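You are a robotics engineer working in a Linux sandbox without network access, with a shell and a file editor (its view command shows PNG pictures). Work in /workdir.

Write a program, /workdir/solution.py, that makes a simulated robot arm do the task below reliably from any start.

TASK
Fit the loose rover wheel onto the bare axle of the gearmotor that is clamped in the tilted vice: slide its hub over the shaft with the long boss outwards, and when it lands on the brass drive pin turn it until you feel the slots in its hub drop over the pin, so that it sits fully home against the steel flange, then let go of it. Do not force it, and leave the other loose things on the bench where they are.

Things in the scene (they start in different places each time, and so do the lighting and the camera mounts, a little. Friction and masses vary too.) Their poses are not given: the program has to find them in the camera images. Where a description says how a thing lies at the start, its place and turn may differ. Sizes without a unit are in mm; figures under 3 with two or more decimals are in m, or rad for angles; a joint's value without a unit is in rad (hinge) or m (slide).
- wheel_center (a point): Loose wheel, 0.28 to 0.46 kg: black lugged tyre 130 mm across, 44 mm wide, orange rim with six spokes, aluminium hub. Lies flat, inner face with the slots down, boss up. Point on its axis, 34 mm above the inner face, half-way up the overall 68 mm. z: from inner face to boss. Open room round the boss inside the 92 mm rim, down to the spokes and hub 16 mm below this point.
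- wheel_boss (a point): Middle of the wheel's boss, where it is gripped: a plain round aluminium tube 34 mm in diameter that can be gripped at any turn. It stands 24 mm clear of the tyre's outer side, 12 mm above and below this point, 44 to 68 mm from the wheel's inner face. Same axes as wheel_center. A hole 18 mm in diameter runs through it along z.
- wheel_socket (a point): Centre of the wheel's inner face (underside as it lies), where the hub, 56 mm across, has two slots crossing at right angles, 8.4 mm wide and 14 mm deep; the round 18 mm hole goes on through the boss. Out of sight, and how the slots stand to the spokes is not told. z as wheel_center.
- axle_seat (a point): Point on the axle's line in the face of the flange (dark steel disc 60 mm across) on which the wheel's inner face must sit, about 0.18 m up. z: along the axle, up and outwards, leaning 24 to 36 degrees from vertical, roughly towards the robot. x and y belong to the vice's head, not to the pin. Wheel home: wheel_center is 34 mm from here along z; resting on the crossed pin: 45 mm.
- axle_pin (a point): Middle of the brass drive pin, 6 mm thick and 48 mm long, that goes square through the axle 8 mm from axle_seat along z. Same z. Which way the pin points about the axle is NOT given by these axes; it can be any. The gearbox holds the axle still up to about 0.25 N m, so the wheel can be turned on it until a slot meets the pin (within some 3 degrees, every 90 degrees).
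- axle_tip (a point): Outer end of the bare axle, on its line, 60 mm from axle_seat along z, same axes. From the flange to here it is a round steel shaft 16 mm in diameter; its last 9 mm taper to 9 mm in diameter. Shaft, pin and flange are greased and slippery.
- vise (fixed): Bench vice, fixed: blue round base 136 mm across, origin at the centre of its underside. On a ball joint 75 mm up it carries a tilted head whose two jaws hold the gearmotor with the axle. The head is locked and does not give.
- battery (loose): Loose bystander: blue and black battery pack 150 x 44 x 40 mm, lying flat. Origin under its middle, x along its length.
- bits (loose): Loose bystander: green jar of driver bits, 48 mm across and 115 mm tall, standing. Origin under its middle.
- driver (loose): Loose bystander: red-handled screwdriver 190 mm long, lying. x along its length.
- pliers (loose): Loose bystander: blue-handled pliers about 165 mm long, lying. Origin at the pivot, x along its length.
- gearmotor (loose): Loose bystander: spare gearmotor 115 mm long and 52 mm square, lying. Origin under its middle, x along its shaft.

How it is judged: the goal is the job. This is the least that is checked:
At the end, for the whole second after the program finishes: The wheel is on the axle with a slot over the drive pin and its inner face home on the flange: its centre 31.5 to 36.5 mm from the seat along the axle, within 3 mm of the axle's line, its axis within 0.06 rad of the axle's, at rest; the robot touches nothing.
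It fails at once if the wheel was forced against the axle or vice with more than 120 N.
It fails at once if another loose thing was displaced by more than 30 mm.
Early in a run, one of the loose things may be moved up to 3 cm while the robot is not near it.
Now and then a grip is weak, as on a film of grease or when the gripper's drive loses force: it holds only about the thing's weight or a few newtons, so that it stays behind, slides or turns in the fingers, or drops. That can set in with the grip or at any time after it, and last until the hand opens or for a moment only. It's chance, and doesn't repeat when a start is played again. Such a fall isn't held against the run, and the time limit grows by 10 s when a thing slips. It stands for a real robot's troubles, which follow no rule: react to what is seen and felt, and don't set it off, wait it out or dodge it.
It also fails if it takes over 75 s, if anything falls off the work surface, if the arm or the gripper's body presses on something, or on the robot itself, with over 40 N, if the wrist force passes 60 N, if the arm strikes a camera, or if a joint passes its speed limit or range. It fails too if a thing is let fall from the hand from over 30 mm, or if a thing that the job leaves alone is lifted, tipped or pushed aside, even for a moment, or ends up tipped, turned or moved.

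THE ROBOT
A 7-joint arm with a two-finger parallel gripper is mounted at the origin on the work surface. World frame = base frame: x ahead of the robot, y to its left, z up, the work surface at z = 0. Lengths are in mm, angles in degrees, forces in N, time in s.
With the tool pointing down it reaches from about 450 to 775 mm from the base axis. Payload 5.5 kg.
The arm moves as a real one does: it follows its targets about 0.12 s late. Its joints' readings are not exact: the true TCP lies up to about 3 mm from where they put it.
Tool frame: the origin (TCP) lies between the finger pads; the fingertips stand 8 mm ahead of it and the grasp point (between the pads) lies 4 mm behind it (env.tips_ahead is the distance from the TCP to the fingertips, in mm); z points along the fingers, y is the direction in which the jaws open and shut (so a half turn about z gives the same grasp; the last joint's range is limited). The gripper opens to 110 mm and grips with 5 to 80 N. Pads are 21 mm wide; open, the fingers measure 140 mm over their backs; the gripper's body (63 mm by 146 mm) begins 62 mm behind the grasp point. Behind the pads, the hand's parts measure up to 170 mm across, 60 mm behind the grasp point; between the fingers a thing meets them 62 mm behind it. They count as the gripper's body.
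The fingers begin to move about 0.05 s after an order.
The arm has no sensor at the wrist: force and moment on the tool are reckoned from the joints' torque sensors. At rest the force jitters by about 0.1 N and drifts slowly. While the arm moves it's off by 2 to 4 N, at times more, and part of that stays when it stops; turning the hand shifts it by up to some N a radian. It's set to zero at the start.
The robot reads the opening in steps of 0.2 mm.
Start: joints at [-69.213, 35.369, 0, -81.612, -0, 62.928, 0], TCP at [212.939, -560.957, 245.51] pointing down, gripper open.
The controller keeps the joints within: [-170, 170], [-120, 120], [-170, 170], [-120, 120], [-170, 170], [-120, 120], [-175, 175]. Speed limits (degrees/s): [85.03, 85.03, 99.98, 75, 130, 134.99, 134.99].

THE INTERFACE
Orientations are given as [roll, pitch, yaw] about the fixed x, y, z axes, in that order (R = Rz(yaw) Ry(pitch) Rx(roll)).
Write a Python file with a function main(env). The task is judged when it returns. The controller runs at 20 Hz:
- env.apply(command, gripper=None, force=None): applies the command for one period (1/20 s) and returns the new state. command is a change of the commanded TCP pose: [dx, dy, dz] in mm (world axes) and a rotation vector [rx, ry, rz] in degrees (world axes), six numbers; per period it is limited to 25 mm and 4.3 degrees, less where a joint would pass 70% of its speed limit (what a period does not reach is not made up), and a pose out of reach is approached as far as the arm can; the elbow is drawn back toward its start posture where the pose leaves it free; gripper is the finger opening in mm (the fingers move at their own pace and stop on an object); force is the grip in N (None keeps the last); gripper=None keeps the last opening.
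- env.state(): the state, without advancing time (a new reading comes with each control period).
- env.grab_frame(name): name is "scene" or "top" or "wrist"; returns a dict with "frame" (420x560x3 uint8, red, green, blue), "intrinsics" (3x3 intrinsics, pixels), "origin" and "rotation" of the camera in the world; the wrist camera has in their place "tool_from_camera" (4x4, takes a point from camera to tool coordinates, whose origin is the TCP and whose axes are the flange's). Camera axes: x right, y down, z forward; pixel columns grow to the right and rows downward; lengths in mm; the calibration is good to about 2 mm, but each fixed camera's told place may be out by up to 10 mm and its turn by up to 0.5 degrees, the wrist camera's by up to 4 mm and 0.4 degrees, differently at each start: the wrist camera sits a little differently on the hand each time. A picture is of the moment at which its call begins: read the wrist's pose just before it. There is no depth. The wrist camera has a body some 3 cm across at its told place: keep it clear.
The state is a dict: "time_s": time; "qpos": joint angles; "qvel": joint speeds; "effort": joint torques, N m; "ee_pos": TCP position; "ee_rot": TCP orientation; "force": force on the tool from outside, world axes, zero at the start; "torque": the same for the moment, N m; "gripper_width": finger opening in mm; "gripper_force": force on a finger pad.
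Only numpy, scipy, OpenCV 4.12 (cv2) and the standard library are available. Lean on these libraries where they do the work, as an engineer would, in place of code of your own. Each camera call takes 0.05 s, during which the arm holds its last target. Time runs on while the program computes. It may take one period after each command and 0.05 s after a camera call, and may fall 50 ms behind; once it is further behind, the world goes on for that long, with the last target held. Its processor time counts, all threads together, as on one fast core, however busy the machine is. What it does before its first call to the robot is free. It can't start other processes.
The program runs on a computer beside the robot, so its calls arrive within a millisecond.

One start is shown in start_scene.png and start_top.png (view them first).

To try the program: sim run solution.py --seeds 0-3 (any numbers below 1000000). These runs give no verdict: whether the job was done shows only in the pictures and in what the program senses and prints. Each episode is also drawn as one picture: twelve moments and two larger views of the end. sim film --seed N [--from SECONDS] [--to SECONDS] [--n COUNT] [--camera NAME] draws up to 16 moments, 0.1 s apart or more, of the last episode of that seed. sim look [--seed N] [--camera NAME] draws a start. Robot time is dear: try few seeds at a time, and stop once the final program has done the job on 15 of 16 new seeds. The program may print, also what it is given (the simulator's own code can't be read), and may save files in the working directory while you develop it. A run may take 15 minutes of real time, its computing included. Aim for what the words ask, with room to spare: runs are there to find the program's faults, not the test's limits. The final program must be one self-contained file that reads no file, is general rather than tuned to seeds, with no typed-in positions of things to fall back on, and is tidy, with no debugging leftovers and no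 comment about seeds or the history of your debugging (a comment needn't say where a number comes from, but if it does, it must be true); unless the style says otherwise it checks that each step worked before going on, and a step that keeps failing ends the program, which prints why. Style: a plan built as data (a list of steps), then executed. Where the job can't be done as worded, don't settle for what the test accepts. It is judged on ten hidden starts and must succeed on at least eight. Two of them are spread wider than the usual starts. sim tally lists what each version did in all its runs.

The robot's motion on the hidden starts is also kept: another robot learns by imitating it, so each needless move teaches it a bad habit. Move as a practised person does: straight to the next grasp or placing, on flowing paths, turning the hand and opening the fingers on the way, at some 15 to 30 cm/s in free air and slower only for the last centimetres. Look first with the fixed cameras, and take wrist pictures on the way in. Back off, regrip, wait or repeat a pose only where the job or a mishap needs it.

View /workdir/start_scene.png

View /workdir/start_top.png

```bash
cd /workdir; ls -la; sim --help; sim run --help; sim look --help; sim film --help; nproc; python3 -c "import cv2,scipy;print(cv2.__version__,scipy.__version__)"
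```

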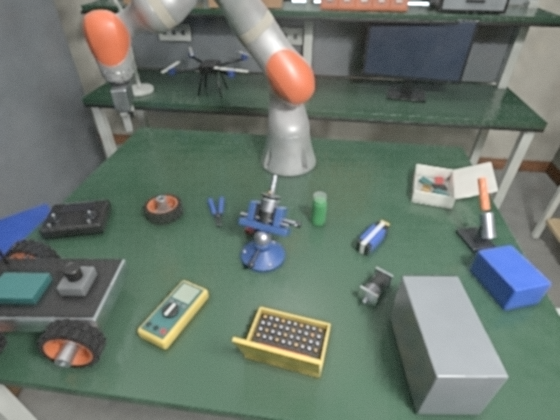

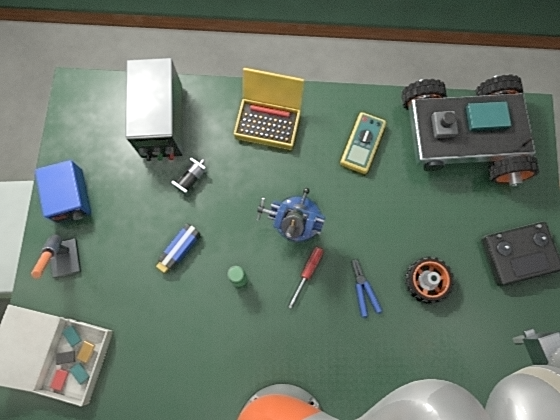

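```text
total 660
drwxr-xr-x  3 agent agent   4096 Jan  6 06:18 .
drwxr-xr-x 23 root  root    4096 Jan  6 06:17 ..
drwxr-xr-x  2 agent agent   4096 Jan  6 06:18 pics
-rw-r--r--  1 agent agent 321272 Jan  1  1970 start_scene.png
-rw-r--r--  1 agent agent 337314 Jan  1  1970 start_top.png
usage: sim [-h] {run,look,film,tally} ...

positional arguments:
  {run,look,film,tally}

options:
  -h, --help            show this help message and exit
usage: sim run [-h] [--seeds SEEDS] [--film] program

positional arguments:
  program

options:
  -h, --help     show this help message and exit
  --seeds SEEDS
  --film
usage: sim look [-h] [--seed SEED] [--camera CAMERA]

options:
  -h, --help       show this help message and exit
  --seed SEED
  --camera CAMERA
usage: sim film [-h] [--seed SEED] [--from START] [--to STOP] [--n N]
                [--camera CAMERA]

options:
  -h, --help       show this help message and exit
  --seed SEED
  --from START
  --to STOP
  --n N
  --camera CAMERA
4
4.12.0 1.16.1
```

```bash
cd /workdir; mkdir -p dev data; cat > dev/cap.py <<'E'
import numpy as np, pickle, time, os
def main(env):
    s=env.state(); print(s, env.tips_ahead, [a for a in dir(env) if not a.startswith('_')])
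    d={n:env.grab_frame(n) for n in ('scene','top','wrist')}
    for n in d: print(n,{k:np.round(v,3).tolist() for k,v in d[n].items() if k!='frame'})
    d['state']=s
    pickle.dump(d,open('/workdir/data/start_%d.pkl'%time.time_ns(),'wb'))
E
time sim run dev/cap.py --seeds 0-7; ls data pics
```

```text
seed 0: ran (1.45 s)
  peaks (forces smoothed over 0.04 s; joint_speed as a share of its limit): {'wrist_N': 0.03, 'joint_speed': 0.0}
  printed:
    {'time_s': 0.0, 'qpos': array([-6.92135957e+01,  3.53685298e+01,  5.68813660e-04, -8.16119767e+01,
            4.83658556e-06,  6.29272302e+01,  5.53288942e-04]), 'qvel': array([-0.04979858, -0.00988607, -0.0285211 ,  0.0212143 , -0.00130963,
            0.06512588,  0.01287461]), 'effort': array([-2.58094165e-02, -6.02303832e+01, -5.04886054e-01,  2.46738647e+01,
           -6.40561611e-01,  1.48035863e-02,  2.33482837e-02]), 'ee_pos': array([ 212.94264953, -560.96083487,  245.51268162]), 'ee_rot': array([1.79999666e+02, 9.22633414e-02, 1.10786312e+02]), 'force': array([0., 0., 0.]), 'torque': array([-0.00292537, -0.00189223, -0.00440021]), 'gripper_force': 0.0, 'gripper_width': 110.594} 8.0 ['Unreachable', 'apply', 'grab_frame', 'state', 'tips_ahead']
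    scene {'intrinsics': [[355.59, 0.0, 279.949], [0.0, 355.59, 211.053], [0.0, 0.0, 1.0]], 'origin': [1363.056, 135.572, 824.318], 'rotation': [-128.559, -0.547, 97.553]}
    top {'intrinsics': [[493.16, 0.0, 282.947], [0.0, 493.16, 216.625], [0.0, 0.0, 1.0]], 'origin': [253.954, 18.78, 1423.076], 'rotation': [-166.9, 0.15, -91.421]}
    wrist {'intrinsics': [[397.724, 0.0, 277.947], [0.0, 397.724, 210.139], [0.0, 0.0, 1.0]], 'tool_from_camera': [[-0.001, 0.956, 0.295, -75.368], [-1.0, -0.001, 0.0, 15.572], [0.0, -0.295, 0.956, -127.837], [0.0, 0.0, 0.0, 1.0]]}
seed 1: ran (1.45 s)
  peaks (forces smoothed over 0.04 s; joint_speed as a share of its limit): {'wrist_N': 0.03, 'joint_speed': 0.0}
  printed:
    {'time_s': 0.0, 'qpos': array([-6.92132393e+01,  3.53688564e+01,  7.17932019e-05, -8.16123314e+01,
            1.05512975e-04,  6.29281729e+01, -1.51146082e-04]), 'qvel': array([-0.04374051,  0.00549928,  0.05051828,  0.05705359,  0.00389066,
            0.03367973,  0.02474349]), 'effort': array([-2.24051976e-02, -6.02050525e+01, -4.92708701e-01,  2.47040179e+01,
           -6.17997415e-01,  2.45323195e-02,  2.29516743e-02]), 'ee_pos': array([ 212.93919193, -560.95357456,  245.50704419]), 'ee_rot': array([1.79999865e+02, 9.06393011e-02, 1.10786922e+02]), 'force': array([0., 0., 0.]), 'torque': array([ 0.00434218, -0.0099347 ,  0.00293928]), 'gripper_force': 0.0, 'gripper_width': 110.594} 8.0 ['Unreachable', 'apply', 'grab_frame', 'state', 'tips_ahead']
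    scene {'intrinsics': [[355.59, 0.0, 279.949], [0.0, 355.59, 211.053], [0.0, 0.0, 1.0]], 'origin': [1367.58, 115.327, 782.113], 'rotation': [-127.433, -0.547, 95.651]}
    top {'intrinsics': [[493.16, 0.0, 282.947], [0.0, 493.16, 216.625], [0.0, 0.0, 1.0]], 'origin': [231.501, 30.862, 1440.96], 'rotation': [-166.515, 0.722, -92.066]}
    wrist {'intrinsics': [[397.724, 0.0, 277.947], [0.0, 397.724, 210.139], [0.0, 0.0, 1.0]], 'tool_from_camera': [[-0.001, 0.956, 0.295, -75.368], [-1.0, -0.001, 0.0, 15.578], [0.0, -0.295, 0.956, -127.836], [0.0, 0.0, 0.0, 1.0]]}
seed 2: ran (1.45 s)
  peaks (forces smoothed over 0.04 s; joint_speed as a share of its limit): {'wrist_N': 0.03, 'joint_speed': 0.0}
  printed:
    {'time_s': 0.0, 'qpos': array([-6.92127596e+01,  3.53688686e+01,  3.01010183e-04, -8.16120099e+01,
           -2.82233084e-04,  6.29284588e+01,  8.63679293e-05]), 'qvel': array([ 0.01745436,  0.02202853,  0.03061581, -0.00898797, -0.00122349,
            0.01254128,  0.01193746]), 'effort': array([-2.62663906e-02, -6.02283032e+01, -5.30567317e-01,  2.46735884e+01,
           -6.33622017e-01,  1.65227395e-02, -4.05078825e-03]), 'ee_pos': array([ 212.9448277 , -560.95268144,  245.50891701]), 'ee_rot': array([-1.79999923e+02,  9.06626956e-02,  1.10787528e+02]), 'force': array([0., 0., 0.]), 'torque': array([ 0.00109356,  0.00570518, -0.00310726]), 'gripper_force': 0.0, 'gripper_width': 110.594} 8.0 ['Unreachable', 'apply', 'grab_frame', 'state', 'tips_ahead']
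    scene {'intrinsics': [[355.59, 0.0, 279.949], [0.0, 355.59, 211.053], [0.0, 0.0, 1.0]], 'origin': [1381.083, 144.952, 806.122], 'rotation': [-128.137, 0.859, 97.864]}
    top {'intrinsics': [[493.16, 0.0, 282.947], [0.0, 493.16, 216.625], [0.0, 0.0, 1.0]], 'origin': [246.437, 45.904, 1450.738], 'rotation': [-166.552, -0.093, -94.743]}
    wrist {'intrinsics': [[397.724, 0.0, 277.947], [0.0, 397.724, 210.139], [0.0, 0.0, 1.0]], 'tool_from_camera': [[-0.001, 0.956, 0.295, -75.366], [-1.0, -0.001, 0.0, 15.584], [0.0, -0.295, 0.956, -127.836], [0.0, 0.0, 0.0, 1.0]]}
seed 3: ran (1.45 s)
  peaks (forces smoothed over 0.04 s; joint_speed as a share of its limit): {'wrist_N': 0.03, 'joint_speed': 0.0}
  printed:
    {'time_s': 0.0, 'qpos': array([-6.92131052e+01,  3.53688045e+01, -5.49521289e-05, -8.16120504e+01,
            5.85178936e-04,  6.29279851e+01,  1.98748500e-04]), 'qvel': array([-0.00417045,  0.03020482, -0.00238674,  0.00065776, -0.02129451,
           -0.02297342,  0.00653493]), 'effort': array([-5.49207281e-04, -6.02174861e+01, -5.17342479e-01,  2.46504551e+01,
           -6.34280567e-01,  3.12252678e-02,  2.82382833e-02]), 'ee_pos': array([ 212.94242808, -560.95582027,  245.50933988]), 'ee_rot': array([1.79999510e+02, 9.11600259e-02, 1.10786385e+02]), 'force': array([0., 0., 0.]), 'torque': array([-0.00288991, -0.00401749, -0.00614344]), 'gripper_force': 0.0, 'gripper_width': 110.594} 8.0 ['Unreachable', 'apply', 'grab_frame', 'state', 'tips_ahead']
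    scene {'intrinsics': [[355.59, 0.0, 279.949], [0.0, 355.59, 211.053], [0.0, 0.0, 1.0]], 'origin': [1381.608, 130.415, 807.686], 'rotation': [-128.33, 0.439, 97.383]}
    top {'intrinsics': [[493.16, 0.0, 282.947], [0.0, 493.16, 216.625], [0.0, 0.0, 1.0]], 'origin': [259.001, 29.355, 1450.804], 'rotation': [-168.272, -0.586, -85.365]}
    wrist {'intrinsics': [[397.724, 0.0, 277.947], [0.0, 397.724, 210.139], [0.0, 0.0, 1.0]], 'tool_from_camera': [[-0.001, 0.956, 0.295, -75.369], [-1.0, -0.001, 0.0, 15.575], [0.0, -0.295, 0.956, -127.836], [0.0, 0.0, 0.0, 1.0]]}
seed 4: ran (1.45 s)
  peaks (forces smoothed over 0.04 s; joint_speed as a share of its limit): {'wrist_N': 0.03, 'joint_speed': 0.0}
  printed:
    {'time_s': 0.0, 'qpos': array([-6.92131553e+01,  3.53688714e+01,  2.00371132e-04, -8.16117647e+01,
            1.79856212e-04,  6.29279608e+01, -5.74642524e-04]), 'qvel': array([-0.02034861, -0.01112559, -0.01323037,  0.03098479, -0.00540563,
           -0.00606513,  0.00642752]), 'effort': array([-1.71760572e-02, -6.02488034e+01, -5.26599110e-01,  2.46782337e+01,
           -6.45803781e-01,  4.98699871e-02, -1.01871281e-02]), 'ee_pos': array([ 212.94343293, -560.95785861,  245.51041922]), 'ee_rot': array([1.79999725e+02, 9.14031624e-02, 1.10787501e+02]), 'force': array([0., 0., 0.]), 'torque': array([ 0.01141094, -0.00819581,  0.01225404]), 'gripper_force': 0.0, 'gripper_width': 110.594} 8.0 ['Unreachable', 'apply', 'grab_frame', 'state', 'tips_ahead']
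    scene {'intrinsics': [[355.59, 0.0, 279.949], [0.0, 355.59, 211.053], [0.0, 0.0, 1.0]], 'origin': [1378.752, 154.285, 810.751], 'rotation': [-126.787, 0.422, 96.924]}
    top {'intrinsics': [[493.16, 0.0, 282.947], [0.0, 493.16, 216.625], [0.0, 0.0, 1.0]], 'origin': [233.377, 17.178, 1442.6], 'rotation': [-166.476, -0.196, -85.935]}
    wrist {'intrinsics': [[397.724, 0.0, 277.947], [0.0, 397.724, 210.139], [0.0, 0.0, 1.0]], 'tool_from_camera': [[-0.001, 0.956, 0.295, -75.369], [-1.0, -0.001, 0.0, 15.579], [0.0, -0.295, 0.956, -127.836], [0.0, 0.0, 0.0, 1.0]]}
seed 5: ran (1.45 s)
  peaks (forces smoothed over 0.04 s; joint_speed as a share of its limit): {'wrist_N': 0.03, 'joint_speed': 0.0}
  printed:
    {'time_s': 0.0, 'qpos': array([-6.92130784e+01,  3.53684935e+01,  1.07701485e-04, -8.16125939e+01,
            2.47558564e-04,  6.29275130e+01, -6.82585743e-04]), 'qvel': array([-0.02869045, -0.02945163,  0.0183867 ,  0.02056849, -0.00303359,
           -0.05001669, -0.01759186]), 'effort': array([-6.61071852e-03, -6.02549557e+01, -5.03383194e-01,  2.46387956e+01,
           -6.50374752e-01,  1.02319207e-02,  3.36853273e-02]), 'ee_pos': array([ 212.94230173, -560.95432442,  245.50921452]), 'ee_rot': array([1.79999718e+02, 9.13996127e-02, 1.10787579e+02]), 'force': array([0., 0., 0.]), 'torque': array([-0.00096435,  0.00258127,  0.00413781]), 'gripper_force': 0.0, 'gripper_width': 110.594} 8.0 ['Unreachable', 'apply', 'grab_frame', 'state', 'tips_ahead']
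    scene {'intrinsics': [[355.59, 0.0, 279.949], [0.0, 355.59, 211.053], [0.0, 0.0, 1.0]], 'origin': [1371.297, 125.896, 808.528], 'rotation': [-127.94, -0.906, 98.145]}
    top {'intrinsics': [[493.16, 0.0, 282.947], [0.0, 493.16, 216.625], [0.0, 0.0, 1.0]], 'origin': [243.531, 41.4, 1431.448], 'rotation': [-166.999, 0.18, -95.279]}
    wrist {'intrinsics': [[397.724, 0.0, 277.947], [0.0, 397.724, 210.139], [0.0, 0.0, 1.0]], 'tool_from_camera': [[-0.001, 0.956, 0.295, -75.366], [-1.0, -0.001, 0.0, 15.58], [0.0, -0.295, 0.956, -127.837], [0.0, 0.0, 0.0, 1.0]]}
seed 6: ran (1.45 s)
  peaks (forces smoothed over 0.04 s; joint_speed as a share of its limit): {'wrist_N': 0.03, 'joint_speed': 0.0}
  printed:
    {'time_s': 0.0, 'qpos': array([-6.92136277e+01,  3.53684350e+01,  9.48288111e-05, -8.16122033e+01,
           -4.00673173e-04,  6.29283973e+01, -6.59538230e-05]), 'qvel': array([-0.00563956, -0.01436874, -0.00743137,  0.03404912, -0.01286257,
           -0.0085962 ,  0.01035081]), 'effort': array([ 4.30553930e-03, -6.02063652e+01, -5.03805028e-01,  2.46784087e+01,
           -6.61567708e-01,  2.95068784e-02,  5.26632834e-03]), 'ee_pos': array([ 212.93385039, -560.95644176,  245.51225382]), 'ee_rot': array([-1.79999698e+02,  9.09644406e-02,  1.10786698e+02]), 'force': array([0., 0., 0.]), 'torque': array([0.00502017, 0.00182689, 0.00232839]), 'gripper_force': 0.0, 'gripper_width': 110.594} 8.0 ['Unreachable', 'apply', 'grab_frame', 'state', 'tips_ahead']
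    scene {'intrinsics': [[355.59, 0.0, 279.949], [0.0, 355.59, 211.053], [0.0, 0.0, 1.0]], 'origin': [1365.66, 133.142, 816.291], 'rotation': [-128.51, -0.148, 96.676]}
    top {'intrinsics': [[493.16, 0.0, 282.947], [0.0, 493.16, 216.625], [0.0, 0.0, 1.0]], 'origin': [268.929, 16.4, 1436.718], 'rotation': [-167.61, -0.486, -88.618]}
    wrist {'intrinsics': [[397.724, 0.0, 277.947], [0.0, 397.724, 210.139], [0.0, 0.0, 1.0]], 'tool_from_camera': [[-0.001, 0.956, 0.295, -75.369], [-1.0, -0.001, 0.0, 15.577], [0.0, -0.295, 0.956, -127.836], [0.0, 0.0, 0.0, 1.0]]}
seed 7: ran (1.45 s)
  peaks (forces smoothed over 0.04 s; joint_speed as a share of its limit): {'wrist_N': 0.03, 'joint_speed': 0.0}
  printed:
    {'time_s': 0.0, 'qpos': array([-6.92134971e+01,  3.53688836e+01,  1.88924577e-05, -8.16127308e+01,
            1.82729207e-04,  6.29276284e+01, -8.46871730e-05]), 'qvel': array([-0.00649528,  0.01090785,  0.03978609, -0.00252833, -0.00602831,
            0.01844103, -0.00908628]), 'effort': array([ 2.61665057e-02, -6.02458676e+01, -5.45933761e-01,  2.47018496e+01,
           -6.47666231e-01, -1.24294133e-02,  2.52100307e-02]), 'ee_pos': array([ 212.93627686, -560.95401659,  245.5042764 ]), 'ee_rot': array([1.79999826e+02, 9.07572811e-02, 1.10786520e+02]), 'force': array([0., 0., 0.]), 'torque': array([-0.00612799,  0.00410382,  0.01111752]), 'gripper_force': 0.0, 'gripper_width': 110.594} 8.0 ['Unreachable', 'apply', 'grab_frame', 'state', 'tips_ahead']
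    scene {'intrinsics': [[355.59, 0.0, 279.949], [0.0, 355.59, 211.053], [0.0, 0.0, 1.0]], 'origin': [1356.235, 121.694, 782.766], 'rotation': [-127.458, 1.11, 96.251]}
    top {'intrinsics': [[493.16, 0.0, 282.947], [0.0, 493.16, 216.625], [0.0, 0.0, 1.0]], 'origin': [227.292, 19.321, 1426.011], 'rotation': [-165.996, -0.449, -84.544]}
    wrist {'intrinsics': [[397.724, 0.0, 277.947], [0.0, 397.724, 210.139], [0.0, 0.0, 1.0]], 'tool_from_camera': [[-0.001, 0.956, 0.295, -75.372], [-1.0, -0.001, 0.0, 15.584], [0.0, -0.295, 0.956, -127.835], [0.0, 0.0, 0.0, 1.0]]}
8 run
data:
start_1799216319929440864.pkl
start_1799216319945006007.pkl
start_1799216319998959625.pkl
start_1799216320010435975.pkl
start_1799216332159076476.pkl
start_1799216332542976313.pkl
start_1799216332553531343.pkl
start_1799216332758430143.pkl

pics:

real	0m25.856s
user	0m0.071s
sys	0m0.029s
```

```bash
cd /workdir; cat > dev/m.py <<'E'
import pickle,glob,cv2,numpy as np
D=[pickle.load(open(f,'rb')) for f in sorted(glob.glob('data/start_*.pkl'))]
for n in('top','scene'):
    ims=[d[n]['frame'] for d in D]
    cv2.imwrite(f'pics/m_{n}.png',np.vstack([np.hstack(ims[i:i+3]) for i in (0,3)]+[np.hstack(ims[6:8]+[D[0]['wrist']['frame']])])[:,:,::-1])
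E
python3 dev/m.py; ls pics; sim look --seed 0
```

View /workdir/pics/m_top.png

View /workdir/pics/m_scene.png

```text
m_scene.png
m_top.png
picture: /workdir/pics/look_1.png
```

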